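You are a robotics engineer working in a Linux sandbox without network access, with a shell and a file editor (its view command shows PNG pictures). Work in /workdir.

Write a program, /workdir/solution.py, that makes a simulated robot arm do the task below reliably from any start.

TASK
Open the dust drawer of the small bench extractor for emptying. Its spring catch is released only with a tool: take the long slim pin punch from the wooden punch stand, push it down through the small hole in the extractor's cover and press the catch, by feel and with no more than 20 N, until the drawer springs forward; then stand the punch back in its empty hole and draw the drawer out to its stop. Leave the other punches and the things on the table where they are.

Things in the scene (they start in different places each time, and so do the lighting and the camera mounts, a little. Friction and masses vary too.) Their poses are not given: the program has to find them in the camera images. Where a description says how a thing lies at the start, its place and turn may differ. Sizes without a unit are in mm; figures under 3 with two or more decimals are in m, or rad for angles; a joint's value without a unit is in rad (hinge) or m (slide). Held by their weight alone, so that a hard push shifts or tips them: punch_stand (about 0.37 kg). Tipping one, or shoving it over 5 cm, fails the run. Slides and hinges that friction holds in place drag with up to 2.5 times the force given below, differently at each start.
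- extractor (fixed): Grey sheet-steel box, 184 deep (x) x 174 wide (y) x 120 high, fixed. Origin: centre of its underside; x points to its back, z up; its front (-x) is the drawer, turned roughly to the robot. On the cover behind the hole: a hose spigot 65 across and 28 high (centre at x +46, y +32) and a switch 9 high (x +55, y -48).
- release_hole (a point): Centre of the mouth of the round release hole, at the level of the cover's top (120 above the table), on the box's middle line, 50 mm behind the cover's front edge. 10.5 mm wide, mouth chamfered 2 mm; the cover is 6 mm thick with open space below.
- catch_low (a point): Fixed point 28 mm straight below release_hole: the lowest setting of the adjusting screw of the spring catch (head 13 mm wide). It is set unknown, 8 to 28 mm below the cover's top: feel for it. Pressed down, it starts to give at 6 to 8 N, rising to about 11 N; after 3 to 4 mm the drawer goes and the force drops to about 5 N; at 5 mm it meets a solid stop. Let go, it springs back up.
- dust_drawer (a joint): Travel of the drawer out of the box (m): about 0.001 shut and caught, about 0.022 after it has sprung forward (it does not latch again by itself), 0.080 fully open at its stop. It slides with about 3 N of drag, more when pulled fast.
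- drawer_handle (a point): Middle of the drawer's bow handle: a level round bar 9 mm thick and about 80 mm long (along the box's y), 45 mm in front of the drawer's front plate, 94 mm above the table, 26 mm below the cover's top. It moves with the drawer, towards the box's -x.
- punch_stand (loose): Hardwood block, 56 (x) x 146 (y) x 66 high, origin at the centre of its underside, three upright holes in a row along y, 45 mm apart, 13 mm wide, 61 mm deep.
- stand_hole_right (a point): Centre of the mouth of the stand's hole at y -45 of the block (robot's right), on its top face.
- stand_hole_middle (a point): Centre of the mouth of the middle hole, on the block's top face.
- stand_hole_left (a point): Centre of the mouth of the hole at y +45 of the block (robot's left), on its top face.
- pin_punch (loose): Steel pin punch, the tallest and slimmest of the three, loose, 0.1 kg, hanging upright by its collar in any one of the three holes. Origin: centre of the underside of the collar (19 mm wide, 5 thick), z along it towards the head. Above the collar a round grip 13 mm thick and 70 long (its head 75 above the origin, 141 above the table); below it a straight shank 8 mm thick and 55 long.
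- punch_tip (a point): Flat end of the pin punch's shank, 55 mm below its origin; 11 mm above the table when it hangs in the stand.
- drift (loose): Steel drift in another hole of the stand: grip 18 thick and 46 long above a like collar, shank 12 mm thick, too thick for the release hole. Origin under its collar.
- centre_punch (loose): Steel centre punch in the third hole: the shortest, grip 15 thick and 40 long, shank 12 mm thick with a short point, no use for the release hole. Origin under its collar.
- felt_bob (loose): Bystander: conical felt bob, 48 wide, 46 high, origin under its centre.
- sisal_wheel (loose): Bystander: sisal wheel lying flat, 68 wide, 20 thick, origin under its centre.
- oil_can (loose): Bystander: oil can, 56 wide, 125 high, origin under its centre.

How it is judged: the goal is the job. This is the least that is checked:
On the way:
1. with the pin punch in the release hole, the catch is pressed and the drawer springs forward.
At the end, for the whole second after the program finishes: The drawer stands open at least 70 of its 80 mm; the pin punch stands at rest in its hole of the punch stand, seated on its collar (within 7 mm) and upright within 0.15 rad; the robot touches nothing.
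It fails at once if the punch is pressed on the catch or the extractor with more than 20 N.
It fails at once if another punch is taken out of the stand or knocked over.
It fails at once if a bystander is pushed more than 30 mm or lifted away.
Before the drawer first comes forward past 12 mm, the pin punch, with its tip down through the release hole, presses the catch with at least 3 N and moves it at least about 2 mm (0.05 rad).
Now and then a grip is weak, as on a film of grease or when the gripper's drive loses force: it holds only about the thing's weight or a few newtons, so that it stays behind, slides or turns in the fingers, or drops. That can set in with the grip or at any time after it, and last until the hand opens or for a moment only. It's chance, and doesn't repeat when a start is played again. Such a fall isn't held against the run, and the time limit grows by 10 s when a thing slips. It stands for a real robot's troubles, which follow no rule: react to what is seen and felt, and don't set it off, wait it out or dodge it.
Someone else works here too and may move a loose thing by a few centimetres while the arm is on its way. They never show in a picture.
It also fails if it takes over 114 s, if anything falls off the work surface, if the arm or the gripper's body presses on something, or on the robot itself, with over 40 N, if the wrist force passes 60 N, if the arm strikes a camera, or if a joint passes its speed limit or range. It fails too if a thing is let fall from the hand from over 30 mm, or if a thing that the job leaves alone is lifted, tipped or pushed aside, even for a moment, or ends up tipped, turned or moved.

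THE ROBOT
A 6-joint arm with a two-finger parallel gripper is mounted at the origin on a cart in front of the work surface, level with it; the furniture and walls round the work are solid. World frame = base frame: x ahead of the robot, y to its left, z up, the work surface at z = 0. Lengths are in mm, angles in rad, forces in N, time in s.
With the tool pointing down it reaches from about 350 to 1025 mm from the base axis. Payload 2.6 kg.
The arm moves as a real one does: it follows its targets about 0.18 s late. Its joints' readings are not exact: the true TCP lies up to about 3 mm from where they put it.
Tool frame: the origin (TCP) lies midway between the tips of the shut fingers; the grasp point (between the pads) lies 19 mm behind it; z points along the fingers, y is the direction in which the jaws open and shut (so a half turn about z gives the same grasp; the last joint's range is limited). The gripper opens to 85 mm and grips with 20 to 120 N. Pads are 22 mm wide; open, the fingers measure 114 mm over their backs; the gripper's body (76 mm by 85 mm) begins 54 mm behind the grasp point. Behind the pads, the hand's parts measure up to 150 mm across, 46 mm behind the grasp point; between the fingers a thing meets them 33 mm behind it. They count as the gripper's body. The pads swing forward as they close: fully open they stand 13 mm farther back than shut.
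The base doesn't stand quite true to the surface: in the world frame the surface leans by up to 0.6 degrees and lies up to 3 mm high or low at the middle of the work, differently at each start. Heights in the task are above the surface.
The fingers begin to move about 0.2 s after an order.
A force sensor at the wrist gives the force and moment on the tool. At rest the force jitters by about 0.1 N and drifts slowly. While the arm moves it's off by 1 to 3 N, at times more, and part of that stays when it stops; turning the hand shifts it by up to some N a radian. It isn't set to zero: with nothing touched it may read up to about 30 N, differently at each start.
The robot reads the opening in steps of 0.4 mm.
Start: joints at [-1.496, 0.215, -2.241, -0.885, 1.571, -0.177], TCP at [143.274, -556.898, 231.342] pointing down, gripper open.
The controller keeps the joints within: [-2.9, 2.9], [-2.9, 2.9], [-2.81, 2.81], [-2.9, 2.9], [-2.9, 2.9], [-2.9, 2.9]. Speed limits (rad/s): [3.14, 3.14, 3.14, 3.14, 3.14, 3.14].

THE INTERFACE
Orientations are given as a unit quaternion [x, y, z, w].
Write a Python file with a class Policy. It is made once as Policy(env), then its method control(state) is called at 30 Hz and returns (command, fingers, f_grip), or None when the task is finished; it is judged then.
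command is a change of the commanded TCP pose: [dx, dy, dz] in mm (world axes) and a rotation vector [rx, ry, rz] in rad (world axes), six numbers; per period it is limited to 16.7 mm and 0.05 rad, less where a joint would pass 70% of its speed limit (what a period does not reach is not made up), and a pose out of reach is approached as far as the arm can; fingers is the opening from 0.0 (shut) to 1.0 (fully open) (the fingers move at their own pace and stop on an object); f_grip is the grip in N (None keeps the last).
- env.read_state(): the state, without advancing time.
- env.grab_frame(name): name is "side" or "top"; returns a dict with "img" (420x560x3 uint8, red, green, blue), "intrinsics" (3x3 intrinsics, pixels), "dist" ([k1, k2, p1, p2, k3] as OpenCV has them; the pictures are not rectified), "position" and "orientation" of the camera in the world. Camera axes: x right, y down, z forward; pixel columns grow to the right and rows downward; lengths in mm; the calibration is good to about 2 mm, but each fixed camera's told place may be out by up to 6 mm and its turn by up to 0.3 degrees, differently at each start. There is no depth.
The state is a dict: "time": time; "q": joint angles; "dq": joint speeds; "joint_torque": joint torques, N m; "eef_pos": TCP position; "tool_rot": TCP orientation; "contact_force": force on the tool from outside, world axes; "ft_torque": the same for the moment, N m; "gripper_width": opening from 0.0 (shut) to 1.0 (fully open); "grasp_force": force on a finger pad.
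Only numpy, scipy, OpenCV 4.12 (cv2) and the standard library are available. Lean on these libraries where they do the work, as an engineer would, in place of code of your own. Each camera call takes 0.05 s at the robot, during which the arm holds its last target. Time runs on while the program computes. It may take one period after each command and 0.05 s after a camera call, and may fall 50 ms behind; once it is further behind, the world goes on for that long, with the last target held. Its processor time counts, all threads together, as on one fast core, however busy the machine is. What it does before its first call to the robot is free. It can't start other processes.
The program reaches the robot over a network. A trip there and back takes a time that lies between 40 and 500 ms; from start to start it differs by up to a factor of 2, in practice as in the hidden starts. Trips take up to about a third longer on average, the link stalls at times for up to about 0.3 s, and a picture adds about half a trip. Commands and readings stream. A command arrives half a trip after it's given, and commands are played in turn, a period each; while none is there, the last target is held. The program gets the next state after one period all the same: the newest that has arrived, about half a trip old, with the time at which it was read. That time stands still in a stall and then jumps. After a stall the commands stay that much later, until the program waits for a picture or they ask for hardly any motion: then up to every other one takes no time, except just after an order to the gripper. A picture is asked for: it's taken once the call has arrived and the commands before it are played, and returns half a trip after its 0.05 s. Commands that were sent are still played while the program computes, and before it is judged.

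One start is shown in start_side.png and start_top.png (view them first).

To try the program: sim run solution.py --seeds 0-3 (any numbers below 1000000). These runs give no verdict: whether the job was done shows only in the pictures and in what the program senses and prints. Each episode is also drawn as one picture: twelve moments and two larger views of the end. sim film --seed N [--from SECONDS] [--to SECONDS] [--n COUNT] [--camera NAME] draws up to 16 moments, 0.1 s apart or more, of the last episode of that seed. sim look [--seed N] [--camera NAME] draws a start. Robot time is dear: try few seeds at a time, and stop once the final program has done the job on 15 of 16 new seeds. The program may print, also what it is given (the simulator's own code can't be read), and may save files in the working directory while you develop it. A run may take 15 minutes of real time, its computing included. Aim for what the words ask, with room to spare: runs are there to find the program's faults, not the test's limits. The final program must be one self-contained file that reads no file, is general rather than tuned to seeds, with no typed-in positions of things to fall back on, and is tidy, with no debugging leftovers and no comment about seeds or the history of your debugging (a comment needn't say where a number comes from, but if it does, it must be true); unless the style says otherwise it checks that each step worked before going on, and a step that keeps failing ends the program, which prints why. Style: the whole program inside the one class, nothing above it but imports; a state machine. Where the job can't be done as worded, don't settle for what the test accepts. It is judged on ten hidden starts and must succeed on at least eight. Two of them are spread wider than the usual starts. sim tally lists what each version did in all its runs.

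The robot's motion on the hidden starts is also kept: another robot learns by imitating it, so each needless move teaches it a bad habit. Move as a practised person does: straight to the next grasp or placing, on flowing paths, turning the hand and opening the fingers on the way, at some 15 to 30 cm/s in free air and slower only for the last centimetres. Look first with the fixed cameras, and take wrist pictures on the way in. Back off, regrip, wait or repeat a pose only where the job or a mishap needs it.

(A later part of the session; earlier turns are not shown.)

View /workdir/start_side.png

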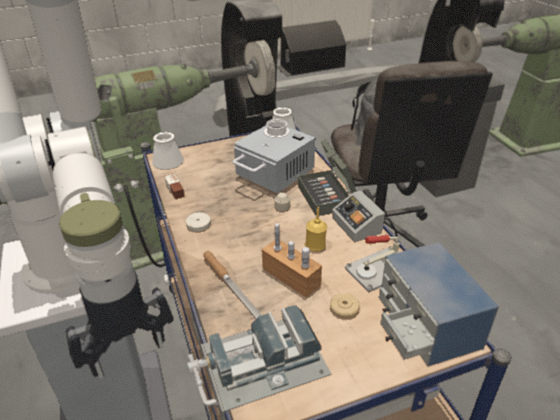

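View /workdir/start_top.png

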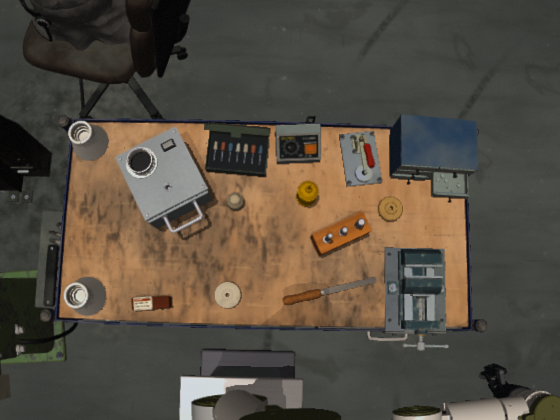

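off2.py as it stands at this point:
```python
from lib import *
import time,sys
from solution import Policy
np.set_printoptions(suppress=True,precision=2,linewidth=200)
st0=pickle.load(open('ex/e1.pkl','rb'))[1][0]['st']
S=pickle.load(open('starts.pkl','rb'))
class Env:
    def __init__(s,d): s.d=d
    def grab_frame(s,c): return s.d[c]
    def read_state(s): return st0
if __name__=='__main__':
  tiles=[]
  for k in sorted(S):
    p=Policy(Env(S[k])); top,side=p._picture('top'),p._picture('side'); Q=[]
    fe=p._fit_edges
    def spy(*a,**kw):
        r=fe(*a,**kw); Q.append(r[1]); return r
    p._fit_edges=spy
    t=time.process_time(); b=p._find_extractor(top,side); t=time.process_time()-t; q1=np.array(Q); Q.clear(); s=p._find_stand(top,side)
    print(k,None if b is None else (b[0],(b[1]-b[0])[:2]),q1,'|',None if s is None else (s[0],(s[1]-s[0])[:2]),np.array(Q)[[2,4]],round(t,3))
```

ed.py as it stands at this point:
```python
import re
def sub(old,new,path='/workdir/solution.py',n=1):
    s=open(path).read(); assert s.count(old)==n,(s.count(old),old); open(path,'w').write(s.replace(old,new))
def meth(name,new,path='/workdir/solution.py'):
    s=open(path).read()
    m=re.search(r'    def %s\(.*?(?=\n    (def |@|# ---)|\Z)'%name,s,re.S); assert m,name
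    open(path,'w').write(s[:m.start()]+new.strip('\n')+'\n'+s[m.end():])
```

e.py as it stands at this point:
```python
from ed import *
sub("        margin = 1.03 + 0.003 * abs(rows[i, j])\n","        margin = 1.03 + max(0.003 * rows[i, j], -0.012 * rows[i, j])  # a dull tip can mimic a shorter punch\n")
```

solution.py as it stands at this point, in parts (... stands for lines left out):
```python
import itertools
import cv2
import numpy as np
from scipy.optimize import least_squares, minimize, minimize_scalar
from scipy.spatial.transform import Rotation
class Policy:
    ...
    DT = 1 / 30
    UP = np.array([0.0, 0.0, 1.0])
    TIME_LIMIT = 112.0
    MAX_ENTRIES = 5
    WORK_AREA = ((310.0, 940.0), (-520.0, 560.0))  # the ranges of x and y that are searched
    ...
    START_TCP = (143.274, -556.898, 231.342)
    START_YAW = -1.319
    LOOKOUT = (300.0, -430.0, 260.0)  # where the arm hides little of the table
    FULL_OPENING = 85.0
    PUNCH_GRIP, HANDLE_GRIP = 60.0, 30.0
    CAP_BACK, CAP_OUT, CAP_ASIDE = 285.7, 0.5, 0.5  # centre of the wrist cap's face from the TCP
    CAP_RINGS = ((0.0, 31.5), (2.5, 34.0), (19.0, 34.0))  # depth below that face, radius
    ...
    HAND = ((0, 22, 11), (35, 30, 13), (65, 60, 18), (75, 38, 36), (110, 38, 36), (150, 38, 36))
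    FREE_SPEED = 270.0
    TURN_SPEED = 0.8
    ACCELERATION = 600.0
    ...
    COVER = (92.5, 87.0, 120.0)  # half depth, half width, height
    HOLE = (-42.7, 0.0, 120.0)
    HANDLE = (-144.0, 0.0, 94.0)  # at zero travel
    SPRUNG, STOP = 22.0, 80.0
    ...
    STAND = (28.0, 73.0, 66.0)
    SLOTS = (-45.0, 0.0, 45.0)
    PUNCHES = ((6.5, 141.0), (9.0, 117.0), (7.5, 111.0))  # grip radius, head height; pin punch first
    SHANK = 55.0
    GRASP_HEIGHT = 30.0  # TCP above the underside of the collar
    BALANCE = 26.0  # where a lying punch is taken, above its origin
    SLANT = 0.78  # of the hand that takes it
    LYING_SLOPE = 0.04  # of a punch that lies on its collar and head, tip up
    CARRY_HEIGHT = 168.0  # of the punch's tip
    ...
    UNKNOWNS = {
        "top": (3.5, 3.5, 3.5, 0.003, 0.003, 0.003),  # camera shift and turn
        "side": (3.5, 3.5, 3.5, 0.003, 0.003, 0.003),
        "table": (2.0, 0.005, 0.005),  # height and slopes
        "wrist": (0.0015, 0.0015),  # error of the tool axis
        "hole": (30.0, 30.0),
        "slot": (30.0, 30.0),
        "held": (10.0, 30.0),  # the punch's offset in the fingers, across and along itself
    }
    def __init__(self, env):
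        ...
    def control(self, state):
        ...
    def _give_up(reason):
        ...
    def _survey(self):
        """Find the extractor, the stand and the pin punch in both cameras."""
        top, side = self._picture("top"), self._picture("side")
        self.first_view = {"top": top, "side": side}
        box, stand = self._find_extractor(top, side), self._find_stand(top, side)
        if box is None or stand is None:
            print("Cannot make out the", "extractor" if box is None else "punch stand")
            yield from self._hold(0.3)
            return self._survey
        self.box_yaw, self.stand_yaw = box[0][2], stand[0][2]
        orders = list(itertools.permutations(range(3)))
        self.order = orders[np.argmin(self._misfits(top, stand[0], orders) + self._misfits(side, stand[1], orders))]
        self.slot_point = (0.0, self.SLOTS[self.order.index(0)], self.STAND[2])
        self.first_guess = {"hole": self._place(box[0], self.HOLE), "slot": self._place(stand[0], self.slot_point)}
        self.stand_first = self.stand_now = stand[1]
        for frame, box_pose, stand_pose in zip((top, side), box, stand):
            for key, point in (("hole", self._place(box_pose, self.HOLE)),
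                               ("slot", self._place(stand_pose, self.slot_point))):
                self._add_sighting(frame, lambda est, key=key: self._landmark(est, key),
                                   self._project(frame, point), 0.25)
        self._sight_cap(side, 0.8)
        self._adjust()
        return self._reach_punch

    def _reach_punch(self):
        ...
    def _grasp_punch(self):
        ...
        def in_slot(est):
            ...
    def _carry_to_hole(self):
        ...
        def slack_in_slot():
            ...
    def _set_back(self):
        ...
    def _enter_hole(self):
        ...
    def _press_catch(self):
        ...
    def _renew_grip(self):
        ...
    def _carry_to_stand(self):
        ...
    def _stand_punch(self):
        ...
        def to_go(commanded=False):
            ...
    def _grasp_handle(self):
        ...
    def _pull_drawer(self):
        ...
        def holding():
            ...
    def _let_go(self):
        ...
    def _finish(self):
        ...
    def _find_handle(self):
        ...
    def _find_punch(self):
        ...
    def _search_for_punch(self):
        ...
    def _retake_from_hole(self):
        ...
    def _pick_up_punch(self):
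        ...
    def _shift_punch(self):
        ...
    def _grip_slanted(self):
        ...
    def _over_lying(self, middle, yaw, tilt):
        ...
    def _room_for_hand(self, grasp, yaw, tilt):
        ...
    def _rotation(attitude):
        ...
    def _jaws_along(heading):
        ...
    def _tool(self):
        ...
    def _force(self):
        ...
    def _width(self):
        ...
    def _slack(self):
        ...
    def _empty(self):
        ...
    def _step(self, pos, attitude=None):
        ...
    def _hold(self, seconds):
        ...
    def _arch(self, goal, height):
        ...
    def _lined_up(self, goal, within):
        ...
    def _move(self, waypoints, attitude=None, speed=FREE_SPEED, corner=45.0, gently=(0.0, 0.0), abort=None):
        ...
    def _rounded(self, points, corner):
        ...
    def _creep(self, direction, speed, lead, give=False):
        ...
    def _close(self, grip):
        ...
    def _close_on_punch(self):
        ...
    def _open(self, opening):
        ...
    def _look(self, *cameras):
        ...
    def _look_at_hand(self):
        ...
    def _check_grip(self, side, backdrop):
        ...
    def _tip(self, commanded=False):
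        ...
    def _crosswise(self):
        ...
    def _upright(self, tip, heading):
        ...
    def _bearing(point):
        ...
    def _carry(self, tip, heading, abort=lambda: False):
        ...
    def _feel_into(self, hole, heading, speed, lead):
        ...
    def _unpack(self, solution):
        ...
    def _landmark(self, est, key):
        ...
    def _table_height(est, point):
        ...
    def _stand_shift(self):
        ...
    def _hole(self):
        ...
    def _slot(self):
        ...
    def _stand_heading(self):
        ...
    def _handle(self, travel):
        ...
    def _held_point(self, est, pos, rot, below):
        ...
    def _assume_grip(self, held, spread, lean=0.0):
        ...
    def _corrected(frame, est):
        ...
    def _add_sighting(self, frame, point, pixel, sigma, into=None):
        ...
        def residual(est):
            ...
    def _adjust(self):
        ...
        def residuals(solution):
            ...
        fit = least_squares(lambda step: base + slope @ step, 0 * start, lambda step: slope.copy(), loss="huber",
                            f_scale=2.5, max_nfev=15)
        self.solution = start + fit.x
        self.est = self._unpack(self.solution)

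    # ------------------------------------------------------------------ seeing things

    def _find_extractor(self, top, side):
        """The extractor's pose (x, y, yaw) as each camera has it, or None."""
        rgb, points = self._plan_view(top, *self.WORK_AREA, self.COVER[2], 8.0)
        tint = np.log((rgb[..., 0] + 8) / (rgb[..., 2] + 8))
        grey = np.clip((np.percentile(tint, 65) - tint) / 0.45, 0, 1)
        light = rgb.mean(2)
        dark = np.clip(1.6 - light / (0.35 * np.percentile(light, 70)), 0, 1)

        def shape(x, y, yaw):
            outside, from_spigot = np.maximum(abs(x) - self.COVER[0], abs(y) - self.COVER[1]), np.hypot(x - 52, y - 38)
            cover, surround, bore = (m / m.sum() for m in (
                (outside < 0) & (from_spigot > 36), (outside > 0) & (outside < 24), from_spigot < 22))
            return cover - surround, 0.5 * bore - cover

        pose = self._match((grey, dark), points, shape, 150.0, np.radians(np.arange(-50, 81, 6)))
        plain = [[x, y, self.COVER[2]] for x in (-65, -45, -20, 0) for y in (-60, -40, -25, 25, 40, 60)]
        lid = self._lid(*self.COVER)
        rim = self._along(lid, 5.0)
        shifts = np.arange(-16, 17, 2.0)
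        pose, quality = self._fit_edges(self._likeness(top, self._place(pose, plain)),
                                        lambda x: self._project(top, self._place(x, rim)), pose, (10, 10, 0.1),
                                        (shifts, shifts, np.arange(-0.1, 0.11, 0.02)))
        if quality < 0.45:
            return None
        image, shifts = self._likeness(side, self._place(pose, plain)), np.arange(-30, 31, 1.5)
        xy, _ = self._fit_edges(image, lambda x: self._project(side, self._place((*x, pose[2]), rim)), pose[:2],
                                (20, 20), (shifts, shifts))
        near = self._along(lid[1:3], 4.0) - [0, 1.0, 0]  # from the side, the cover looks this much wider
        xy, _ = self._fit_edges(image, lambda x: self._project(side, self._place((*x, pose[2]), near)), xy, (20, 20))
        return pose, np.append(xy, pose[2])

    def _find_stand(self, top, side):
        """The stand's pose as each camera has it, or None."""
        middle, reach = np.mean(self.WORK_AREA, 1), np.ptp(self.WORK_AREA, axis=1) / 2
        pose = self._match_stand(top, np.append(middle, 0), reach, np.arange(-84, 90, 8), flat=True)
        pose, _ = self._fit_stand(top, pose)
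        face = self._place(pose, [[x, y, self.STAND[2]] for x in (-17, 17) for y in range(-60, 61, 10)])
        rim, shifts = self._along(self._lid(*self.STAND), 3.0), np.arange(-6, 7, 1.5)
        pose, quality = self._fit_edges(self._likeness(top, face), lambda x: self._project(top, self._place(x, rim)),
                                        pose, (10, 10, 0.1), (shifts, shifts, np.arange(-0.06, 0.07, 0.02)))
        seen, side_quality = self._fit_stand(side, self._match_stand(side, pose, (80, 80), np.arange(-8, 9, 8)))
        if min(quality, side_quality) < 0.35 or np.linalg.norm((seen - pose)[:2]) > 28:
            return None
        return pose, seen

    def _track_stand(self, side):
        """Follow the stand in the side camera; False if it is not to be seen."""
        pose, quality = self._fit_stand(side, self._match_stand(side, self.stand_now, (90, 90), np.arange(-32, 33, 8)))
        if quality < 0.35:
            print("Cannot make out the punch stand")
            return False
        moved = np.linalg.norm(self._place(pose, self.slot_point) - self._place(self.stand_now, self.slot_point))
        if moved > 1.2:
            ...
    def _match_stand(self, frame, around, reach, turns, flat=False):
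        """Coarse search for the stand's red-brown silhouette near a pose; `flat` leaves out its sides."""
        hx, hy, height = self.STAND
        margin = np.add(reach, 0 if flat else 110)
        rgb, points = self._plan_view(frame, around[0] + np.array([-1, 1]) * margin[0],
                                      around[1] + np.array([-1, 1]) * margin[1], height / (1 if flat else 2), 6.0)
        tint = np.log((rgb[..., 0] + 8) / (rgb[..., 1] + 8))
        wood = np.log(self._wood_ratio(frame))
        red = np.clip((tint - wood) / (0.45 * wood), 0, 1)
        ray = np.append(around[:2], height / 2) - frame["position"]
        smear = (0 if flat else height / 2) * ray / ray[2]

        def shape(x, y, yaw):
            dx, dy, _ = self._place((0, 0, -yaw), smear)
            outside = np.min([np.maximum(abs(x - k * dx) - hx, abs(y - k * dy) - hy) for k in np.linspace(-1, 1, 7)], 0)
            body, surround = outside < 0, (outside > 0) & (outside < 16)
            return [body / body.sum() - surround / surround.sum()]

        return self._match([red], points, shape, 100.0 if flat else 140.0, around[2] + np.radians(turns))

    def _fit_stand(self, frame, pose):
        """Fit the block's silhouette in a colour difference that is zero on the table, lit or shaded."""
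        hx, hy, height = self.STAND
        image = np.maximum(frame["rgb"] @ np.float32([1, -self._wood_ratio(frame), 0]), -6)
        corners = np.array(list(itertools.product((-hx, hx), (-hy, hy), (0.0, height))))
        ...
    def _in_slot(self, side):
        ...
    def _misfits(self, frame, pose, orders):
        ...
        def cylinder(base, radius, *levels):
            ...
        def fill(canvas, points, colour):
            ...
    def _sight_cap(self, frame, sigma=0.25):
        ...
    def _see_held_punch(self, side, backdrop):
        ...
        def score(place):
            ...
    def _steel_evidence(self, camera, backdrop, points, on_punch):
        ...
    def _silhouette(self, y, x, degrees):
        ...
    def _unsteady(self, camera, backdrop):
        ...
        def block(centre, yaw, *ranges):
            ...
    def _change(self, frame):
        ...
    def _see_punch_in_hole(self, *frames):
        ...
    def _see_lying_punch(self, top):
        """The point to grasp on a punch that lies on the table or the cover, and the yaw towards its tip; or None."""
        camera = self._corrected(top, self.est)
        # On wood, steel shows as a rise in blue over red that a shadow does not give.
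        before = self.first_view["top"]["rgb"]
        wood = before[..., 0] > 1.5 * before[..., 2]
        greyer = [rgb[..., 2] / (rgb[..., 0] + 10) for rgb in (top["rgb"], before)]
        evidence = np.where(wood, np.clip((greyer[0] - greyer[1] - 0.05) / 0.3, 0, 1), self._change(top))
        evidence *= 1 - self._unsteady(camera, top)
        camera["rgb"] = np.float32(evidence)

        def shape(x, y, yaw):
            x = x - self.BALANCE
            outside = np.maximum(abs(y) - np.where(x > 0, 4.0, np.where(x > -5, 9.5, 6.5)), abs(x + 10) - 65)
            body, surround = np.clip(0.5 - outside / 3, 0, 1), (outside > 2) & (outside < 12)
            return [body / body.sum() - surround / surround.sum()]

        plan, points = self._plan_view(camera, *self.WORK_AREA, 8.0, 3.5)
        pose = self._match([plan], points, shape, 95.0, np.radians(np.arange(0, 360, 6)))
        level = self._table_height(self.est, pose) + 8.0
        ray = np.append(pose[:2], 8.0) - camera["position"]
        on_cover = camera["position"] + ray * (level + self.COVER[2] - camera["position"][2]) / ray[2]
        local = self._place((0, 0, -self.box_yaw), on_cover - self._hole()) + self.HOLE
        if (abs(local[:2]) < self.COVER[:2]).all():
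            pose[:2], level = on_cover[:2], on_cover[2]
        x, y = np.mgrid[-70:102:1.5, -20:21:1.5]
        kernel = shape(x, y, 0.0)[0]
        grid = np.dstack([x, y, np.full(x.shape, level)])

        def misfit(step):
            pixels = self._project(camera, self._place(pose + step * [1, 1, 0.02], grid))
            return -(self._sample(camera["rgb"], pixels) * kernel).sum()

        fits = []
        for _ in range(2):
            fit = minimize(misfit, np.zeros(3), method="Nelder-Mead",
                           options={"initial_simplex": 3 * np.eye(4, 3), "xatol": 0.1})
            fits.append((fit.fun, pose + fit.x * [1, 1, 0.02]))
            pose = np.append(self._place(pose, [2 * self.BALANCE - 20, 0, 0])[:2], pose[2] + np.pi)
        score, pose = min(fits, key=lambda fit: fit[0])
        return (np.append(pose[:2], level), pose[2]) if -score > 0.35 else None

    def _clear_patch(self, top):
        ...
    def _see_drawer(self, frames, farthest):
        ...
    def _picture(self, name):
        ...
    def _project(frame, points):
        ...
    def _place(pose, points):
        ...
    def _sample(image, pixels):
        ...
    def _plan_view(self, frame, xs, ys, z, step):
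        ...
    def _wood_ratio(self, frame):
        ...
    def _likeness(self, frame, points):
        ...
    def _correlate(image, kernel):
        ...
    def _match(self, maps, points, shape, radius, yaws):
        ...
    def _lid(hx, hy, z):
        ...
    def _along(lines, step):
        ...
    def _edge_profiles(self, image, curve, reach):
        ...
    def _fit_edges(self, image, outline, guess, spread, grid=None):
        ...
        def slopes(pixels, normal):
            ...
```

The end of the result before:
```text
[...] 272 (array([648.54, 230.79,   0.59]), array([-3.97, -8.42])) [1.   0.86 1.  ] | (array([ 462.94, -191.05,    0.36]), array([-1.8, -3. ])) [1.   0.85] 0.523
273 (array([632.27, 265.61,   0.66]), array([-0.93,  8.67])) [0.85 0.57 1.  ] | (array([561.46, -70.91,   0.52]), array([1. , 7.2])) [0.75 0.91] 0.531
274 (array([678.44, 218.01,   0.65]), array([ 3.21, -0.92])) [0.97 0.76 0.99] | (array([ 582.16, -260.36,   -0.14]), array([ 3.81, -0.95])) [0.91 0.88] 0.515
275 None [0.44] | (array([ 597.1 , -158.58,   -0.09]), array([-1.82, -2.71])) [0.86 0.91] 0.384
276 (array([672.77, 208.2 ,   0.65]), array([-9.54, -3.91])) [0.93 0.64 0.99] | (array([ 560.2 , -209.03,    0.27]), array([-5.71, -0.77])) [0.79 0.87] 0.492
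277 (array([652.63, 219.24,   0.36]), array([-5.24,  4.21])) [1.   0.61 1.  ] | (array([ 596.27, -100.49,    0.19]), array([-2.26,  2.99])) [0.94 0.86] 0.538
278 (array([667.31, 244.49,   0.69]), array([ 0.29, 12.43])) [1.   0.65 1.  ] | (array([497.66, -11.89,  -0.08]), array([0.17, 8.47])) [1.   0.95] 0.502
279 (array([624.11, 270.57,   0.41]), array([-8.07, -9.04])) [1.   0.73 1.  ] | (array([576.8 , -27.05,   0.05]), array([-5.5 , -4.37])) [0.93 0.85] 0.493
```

```bash
cd /workdir && cat > v.py <<'EOF'
from off2 import *
t=[]
for k in (100,257,275,205,225,234,271,236):
    p=Policy(Env(S[k])); top=p._picture('top')
    rgb,pts=p._plan_view(top,*p.WORK_AREA,120.,8.)
    tint=np.log((rgb[...,0]+8)/(rgb[...,2]+8)); grey=np.clip((np.percentile(tint,65)-tint)/0.45,0,1); light=rgb.mean(2); dark=np.clip(1.6-light/(0.35*np.percentile(light,70)),0,1)
    m=np.vstack([np.dstack([a[::-1,::-1]*255]*3) for a in (grey,dark)]).astype(np.uint8)
    a=cv2.resize(S[k]['top']['img'][100:340,40:400,::-1],None,fx=1.6,fy=1.6,interpolation=cv2.INTER_CUBIC); cv2.putText(a,str(k),(3,16),0,.6,(0,255,255),2)
    t.append(np.hstack([a,cv2.resize(m,(330,384))]))
cv2.imwrite('a.png',grid(t,2))
EOF
python3 v.py
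```

View /workdir/a.png

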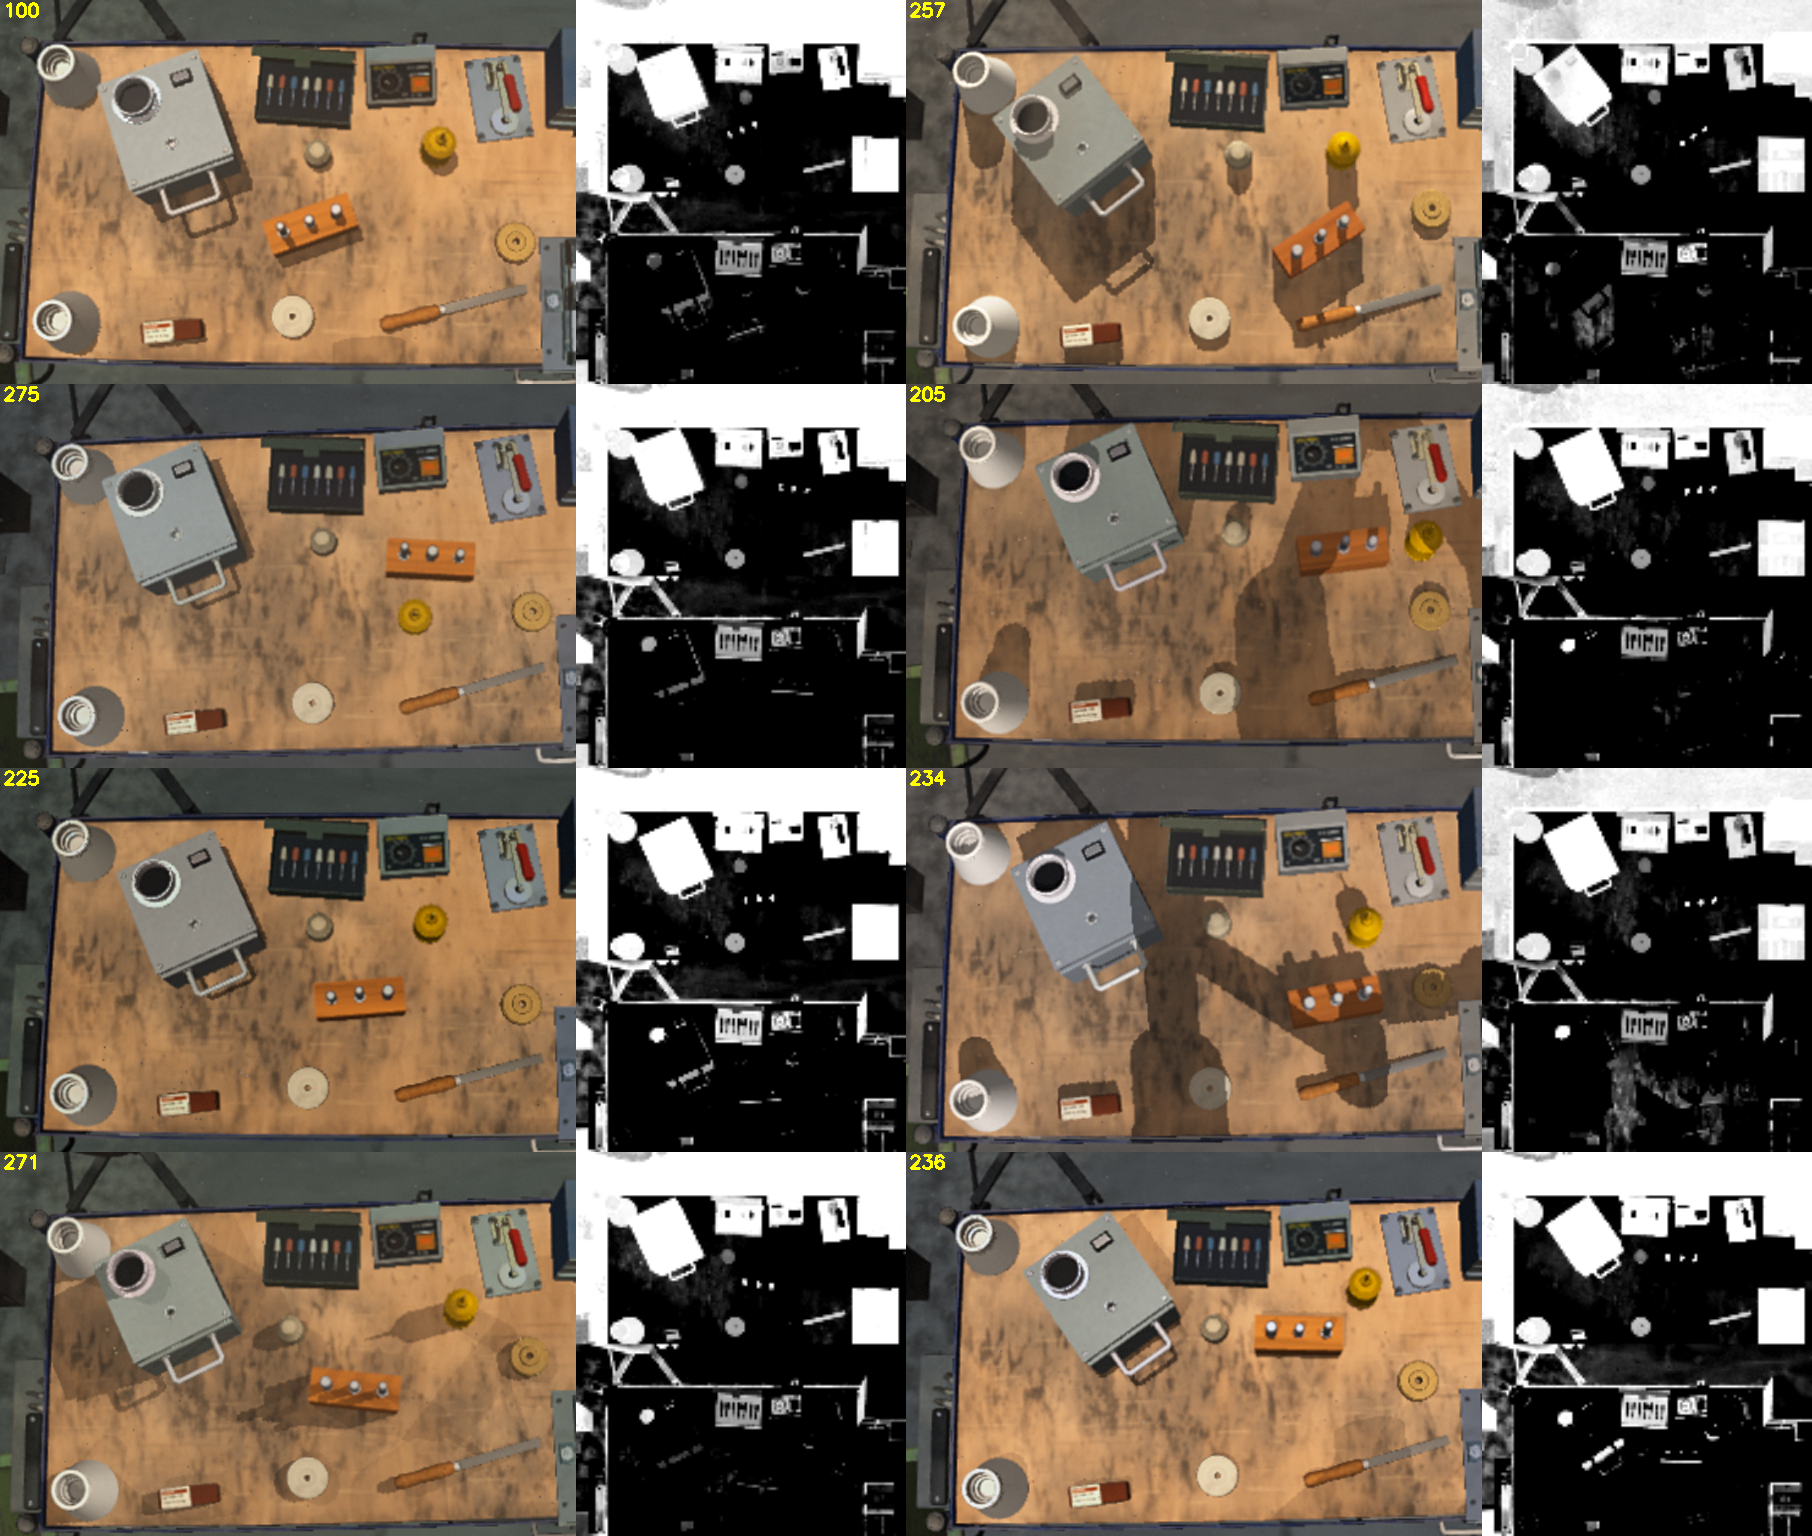

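```bash
cd /workdir && cat > v.py <<'EOF'
from off2 import *
ref={};rows=[]
for k in sorted(S):
    p=Policy(Env(S[k])); top=p._picture('top')
    rgb,points=p._plan_view(top,*p.WORK_AREA,120.,8.)
    tint=np.log((rgb[...,0]+8)/(rgb[...,2]+8)); grey=np.clip((np.percentile(tint,65)-tint)/0.45,0,1)
    light=np.log(rgb.mean(2)+8); busy=np.clip(np.hypot(*np.gradient(light))/0.15,0,1)
    def shape(x,y,yaw):
        outside,fs=np.maximum(abs(x)-92.5,abs(y)-87),np.hypot(x-52,y-38)
        cover,sur,bore,ring=(m/m.sum() for m in((outside<-4)&(fs>44),(outside>0)&(outside<24),fs<22,(fs>22)&(fs<36)))
        return cover-sur,cover-bore,ring-cover
    n=18;x,y=np.mgrid[-n:n+1,-n:n+1]*8.;A=[]
    yaws=np.radians(np.arange(-50,81,6))
    for yaw in yaws: A.append([p._correlate(m,kk) for m,kk in zip((grey,light,busy),shape(x*np.cos(yaw)+y*np.sin(yaw),y*np.cos(yaw)-x*np.sin(yaw),yaw))])
    A=np.array(A); near=np.linalg.norm(points[...,:2]-[650,245],axis=2)<110
    r=[]
    for w in ((1,.3,.5),(1,.2,1),(1,.3,.8),(1,0,1),(1,.4,0)):
        a=np.einsum('kmij,m->kij',A,w); r.append(a[:,near].max()-a[:,~near].max())
    rows.append(r)
    # stand
    middle,reach=np.mean(p.WORK_AREA,1),np.ptp(p.WORK_AREA,axis=1)/2
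    pose=p._match_stand(top,np.append(middle,0),reach,np.arange(-84,90,8),flat=True); p1,q1=p._fit_stand(top,pose)
    face=p._place(p1,[[x,y,66] for x in(-17,17) for y in range(-60,61,10)]); rim,sh=p._along(p._lid(*p.STAND),3.),np.arange(-6,7,1.5)
    p2,q2=p._fit_edges(p._likeness(top,face),lambda x:p._project(top,p._place(x,rim)),p1,(10,10,.1),(sh,sh,np.arange(-.06,.07,.02)))
    ref[k]=np.r_[q1,q2,p1-p2,p2]
rows=np.array(rows); print(np.percentile(rows,[0,5,50],axis=0))
X=np.array(list(ref.values())); print(X[:,:5].mean(0),X[:,:5].std(0),X[:,:2].min(0))
for k,v in ref.items():
    if v[1]<0.7 or v[0]<0.6 or abs(v[2:4]).max()>1.8: print(k,v)
EOF
python3 v.py
```

```text
[[-0.54  0.19 -0.31  0.17 -1.27]
 [-0.37  0.34 -0.12  0.27 -1.12]
 [-0.22  0.48  0.04  0.4  -0.92]]
[ 0.76  0.84  1.05 -0.35  0.  ] [0.17 0.11 1.06 0.87 0.01] [0.33 0.3 ]
3 [   0.41    0.95    1.98   -1.7     0.02  553.21 -184.89    0.39]
5 [  0.6    0.83   0.04   0.35   0.   551.58 -36.78   0.44]
6 [   0.68    0.7     0.54   -0.2     0.    610.92 -124.57    0.35]
7 [  0.68   0.69   1.19  -0.48  -0.   497.4  -60.06  -0.12]
8 [   0.33    0.98    5.67   -2.81    0.05  624.15 -166.82    0.44]
9 [  0.82   0.71   2.17  -0.45  -0.   467.05 -41.05  -0.18]
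11 [   0.52    0.9     0.72   -0.86    0.    623.55 -114.7     0.56]
55 [  0.72   0.7    0.87  -0.38   0.   579.52 -40.35  -0.16]
72 [   0.59    0.84    2.95   -1.73    0.01  578.78 -167.39    0.57]
100 [  0.65   0.69   0.83   0.04  -0.   514.78  13.22   0.35]
200 [  0.6    0.83   1.54  -0.17  -0.02 532.15 -70.85  -0.15]
202 [  0.6    0.79   1.99   0.2    0.01 505.32 -69.58  -0.03]
205 [   1.      0.3     6.98    1.97    0.1   588.29 -160.98    0.01]
207 [   0.57    0.87    0.46   -0.69    0.01  546.05 -165.47    0.33]
210 [   0.5     0.79    2.52   -0.76    0.03  543.86 -122.53    0.44]
216 [   0.58    0.8     1.52   -0.13    0.01  490.54 -156.84   -0.17]
217 [  0.66   0.76   2.47   1.92  -0.01 531.03 -61.33   0.52]
219 [   0.9     0.85    1.02   -2.27    0.    484.7  -165.53    0.37]
220 [   0.8     0.78    0.77   -1.92    0.    471.89 -193.6     0.48]
222 [  0.69   0.69  -0.08  -0.12   0.   555.46 -69.54   0.24]
225 [  0.72   0.49   1.7    0.38   0.   510.73 -43.02   0.08]
228 [  0.57   0.82   3.55  -0.55  -0.03 500.89 -84.57  -0.11]
234 [   0.93    0.65   -0.5     1.11    0.    501.02 -163.67    0.16]
236 [  0.7    0.61   0.52   0.14  -0.   592.57 -98.7   -0.05]
238 [   0.84    0.99    2.26   -1.06    0.01  516.24 -201.67    0.36]
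239 [   0.61    0.96    3.22   -2.37    0.01  519.05 -190.32    0.55]
240 [  0.59   0.78   1.88  -0.4    0.02 545.86 -97.27   0.48]
243 [   0.36    0.87    2.31   -2.34    0.03  572.4  -221.29    0.39]
246 [  0.74   0.65   1.54  -0.36   0.   517.88 -74.99  -0.1 ]
250 [   0.48    0.92    0.66   -1.52    0.01  633.79 -107.23    0.45]
255 [  0.65   0.69   1.66  -0.16  -0.01 495.45 -48.17  -0.03]
259 [   0.89    0.81    1.25   -3.14    0.    474.43 -241.5     0.23]
262 [   0.4     0.99    1.56   -1.35    0.03  513.93 -218.45    0.15]
263 [  0.51   0.84   1.63   0.92   0.01 520.12 -68.51   0.53]
264 [   0.57    0.67    1.64   -0.62    0.02  588.41 -113.81    0.52]
272 [   0.89    1.      0.74   -1.96    0.01  462.94 -191.05    0.36]
273 [  0.59   0.75   1.68   0.15   0.01 561.46 -70.91   0.52]
274 [   0.56    0.91   -0.17   -1.05    0.    582.16 -260.36   -0.14]
276 [   0.52    0.79    0.9    -1.15    0.01  560.2  -209.03    0.27]
277 [   0.66    0.94    0.44   -1.82   -0.    596.27 -100.49    0.19]
```

```bash
cd /workdir && cat > e.py <<'EOF'
from ed import *
meth('_find_extractor','''
    def _find_extractor(self, top, side):
        """The extractor's pose (x, y, yaw) as each camera has it, or None.

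        Candidates are plain grey squares with a ring in one corner; the first whose edges fit is taken.
        """
        rgb, points = self._plan_view(top, *self.WORK_AREA, self.COVER[2], 8.0)
        tint = np.log((rgb[..., 0] + 8) / (rgb[..., 2] + 8))
        grey = np.clip((np.percentile(tint, 65) - tint) / 0.45, 0, 1)
        busy = np.clip(np.hypot(*np.gradient(np.log(rgb.mean(2) + 8))) / 0.15, 0, 1)

        def shape(x, y, yaw):
            outside, from_spigot = np.maximum(abs(x) - self.COVER[0], abs(y) - self.COVER[1]), np.hypot(x - 52, y - 38)
            cover, surround, ring = (m / m.sum() for m in (
                (outside < -4) & (from_spigot > 44), (outside > 0) & (outside < 24), abs(from_spigot - 29) < 7))
            return cover - surround, ring - cover

        plain = [[x, y, self.COVER[2]] for x in (-65, -45, -20, 0) for y in (-60, -40, -25, 25, 40, 60)]
        lid = self._lid(*self.COVER)
        rim = self._along(lid, 5.0)
        shifts = np.arange(-16, 17, 2.0)
        for pose in self._match((grey, busy), points, shape, 150.0, np.radians(np.arange(-50, 81, 6)), count=4):
            pose, quality = self._fit_edges(self._likeness(top, self._place(pose, plain)),
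                                            lambda x: self._project(top, self._place(x, rim)), pose, (10, 10, 0.1),
                                            (shifts, shifts, np.arange(-0.1, 0.11, 0.02)))
            if quality > 0.6:
                break
        else:
            return None
        image, shifts = self._likeness(side, self._place(pose, plain)), np.arange(-30, 31, 1.5)
        xy, _ = self._fit_edges(image, lambda x: self._project(side, self._place((*x, pose[2]), rim)), pose[:2],
                                (20, 20), (shifts, shifts))
        near = self._along(lid[1:3], 4.0) - [0, 1.0, 0]  # from the side, the cover looks this much wider
        xy, _ = self._fit_edges(image, lambda x: self._project(side, self._place((*x, pose[2]), near)), xy, (20, 20))
        return pose, np.append(xy, pose[2])
''')
meth('_find_stand','''
    def _find_stand(self, top, side):
        """The stand's pose as each camera has it, or None."""
        middle, reach = np.mean(self.WORK_AREA, 1), np.ptp(self.WORK_AREA, axis=1) / 2
        pose = self._match_stand(top, np.append(middle, 0), reach, np.arange(-84, 90, 8), flat=True)
        pose, quality = self._fit_stand(top, pose)
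        face = self._place(pose, [[x, y, self.STAND[2]] for x in (-17, 17) for y in range(-60, 61, 10)])
        rim, shifts = self._along(self._lid(*self.STAND), 3.0), np.arange(-6, 7, 1.5)
        finer = self._fit_edges(self._likeness(top, face), lambda x: self._project(top, self._place(x, rim)),
                                pose, (10, 10, 0.1), (shifts, shifts, np.arange(-0.06, 0.07, 0.02)))
        if finer[1] > quality - 0.25:  # the top face gives the better fit unless a shadow lies on it
            pose, quality = finer
        seen, side_quality = self._fit_stand(side, self._match_stand(side, pose, (80, 80), np.arange(-8, 9, 8)))
        if min(quality, side_quality) < 0.35 or np.linalg.norm((seen - pose)[:2]) > 28:
            return None
        return pose, seen
''')
meth('_match','''
    def _match(self, maps, points, shape, radius, yaws, count=1):
        """The distinct poses at which the kernels shape(x, y, yaw) answer most to the plan-view maps."""
        step = points[1, 0, 0] - points[0, 0, 0]
        n = int(radius / step)
        x, y = np.mgrid[-n:n + 1, -n:n + 1] * step
        answers = []
        for yaw in yaws:
            kernels = shape(x * np.cos(yaw) + y * np.sin(yaw), y * np.cos(yaw) - x * np.sin(yaw), yaw)
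            answers.append(sum(map(self._correlate, maps, kernels)))
        answers, poses = np.array(answers), []
        for _ in range(count):
            k, i, j = np.unravel_index(answers.argmax(), answers.shape)
            poses.append(np.append(points[i, j, :2], yaws[k]))
            answers[max(k - 2, 0):k + 3, max(i - 4, 0):i + 5, max(j - 4, 0):j + 5] = -np.inf
        return poses
''')
sub("around[2] + np.radians(turns))\n","around[2] + np.radians(turns))[0]\n")
sub("        pose = self._match([plan]","        pose, = self._match([plan]")
EOF
python3 e.py; cat > v.py <<'EOF'
from off2 import *
import itertools
tiles=[];M=[]
for k in sorted(S):
    p=Policy(Env(S[k])); top,side=p._picture('top'),p._picture('side'); Q=[]
    fe=p._fit_edges
    def spy(*a,**kw):
        r=fe(*a,**kw); Q.append(r[1]); return r
    p._fit_edges=spy
    b=p._find_extractor(top,side); q=np.array(Q); s=p._find_stand(top,side)
    if b is None or s is None: print(k,'FAIL',q); continue
    orders=list(itertools.permutations(range(3))); a,c=p._misfits(top,s[0],orders),p._misfits(side,s[1],orders)
    by=lambda m:np.array([min(x for x,o in zip(m,orders) if o.index(0)==i) for i in range(3)])
    A,C,T=by(a),by(c),by(a+c); mg=np.sort(T)[1]-T.min(); M.append(mg)
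    n=len(p.sightings); p._sight_cap(side,.8)
    odd=len(q)!=3 or q[0]<.8 or q[2]<.9 or A.argmin()!=C.argmin() or mg<.2 or not(600<b[0][0]<700 and 190<b[0][1]<300)
    if odd:
        print(k,b[0],q,A-A.min(),C-C.min(),mg.round(2),len(p.sightings)-n)
        for f,bp,sp in((side,b[1],s[1]),):
          for pose,dim in((bp,p.COVER),(sp,p.STAND)):
            c0=p._project(f,p._place(pose,[0,0,dim[2]])).round().astype(int); h=50; im=cv2.resize(f['img'][c0[1]-h:c0[1]+h,c0[0]-h:c0[0]+h,::-1],None,fx=4,fy=4,interpolation=cv2.INTER_CUBIC)
            for pt in p._project(f,p._place(pose,p._along(p._lid(*dim),12.)[0])): cv2.circle(im,tuple(((pt-c0+h+.5)*4-.5).round().astype(int)),1,(0,255,0),-1)
            if dim is p.STAND: cv2.circle(im,tuple(((p._project(f,p._place(pose,[0,p.SLOTS[T.argmin()],141]))-c0+h+.5)*4).astype(int)),3,(0,0,255),-1)
            cv2.putText(im,str(k),(3,16),0,.6,(0,255,255),2); tiles.append(im)
print(np.percentile(M,[0,5,50])); cv2.imwrite('a.png',grid(tiles[:24],4))
EOF
python3 v.py
```

View /workdir/a.png

```text
205 [677.14 221.55   0.42] [0.89 0.47 0.79] [0.24 0.   0.16] [0.33 0.   0.3 ] 0.5 1
215 [676.19 206.75   0.65] [0.8  0.73 1.  ] [0.   0.43 0.36] [0.   0.61 0.69] 1.04 1
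223 [675.85 236.33   0.46] [0.93 0.69 0.83] [0.68 0.6  0.  ] [0.43 0.48 0.  ] 1.08 1
234 [670.32 239.     0.45] [0.9  0.61 0.62] [0.   0.3  0.23] [0.   0.62 0.61] 0.84 1
257 [666.02 266.84   0.68] [0.87 0.6  0.71] [0.7  0.   0.55] [0.6  0.   0.65] 1.2 1
271 [669.32 270.97   0.44] [0.84 0.64 0.67] [0.   0.36 0.36] [0.   0.79 0.86] 1.15 1
[0.5  0.91 1.24]
```

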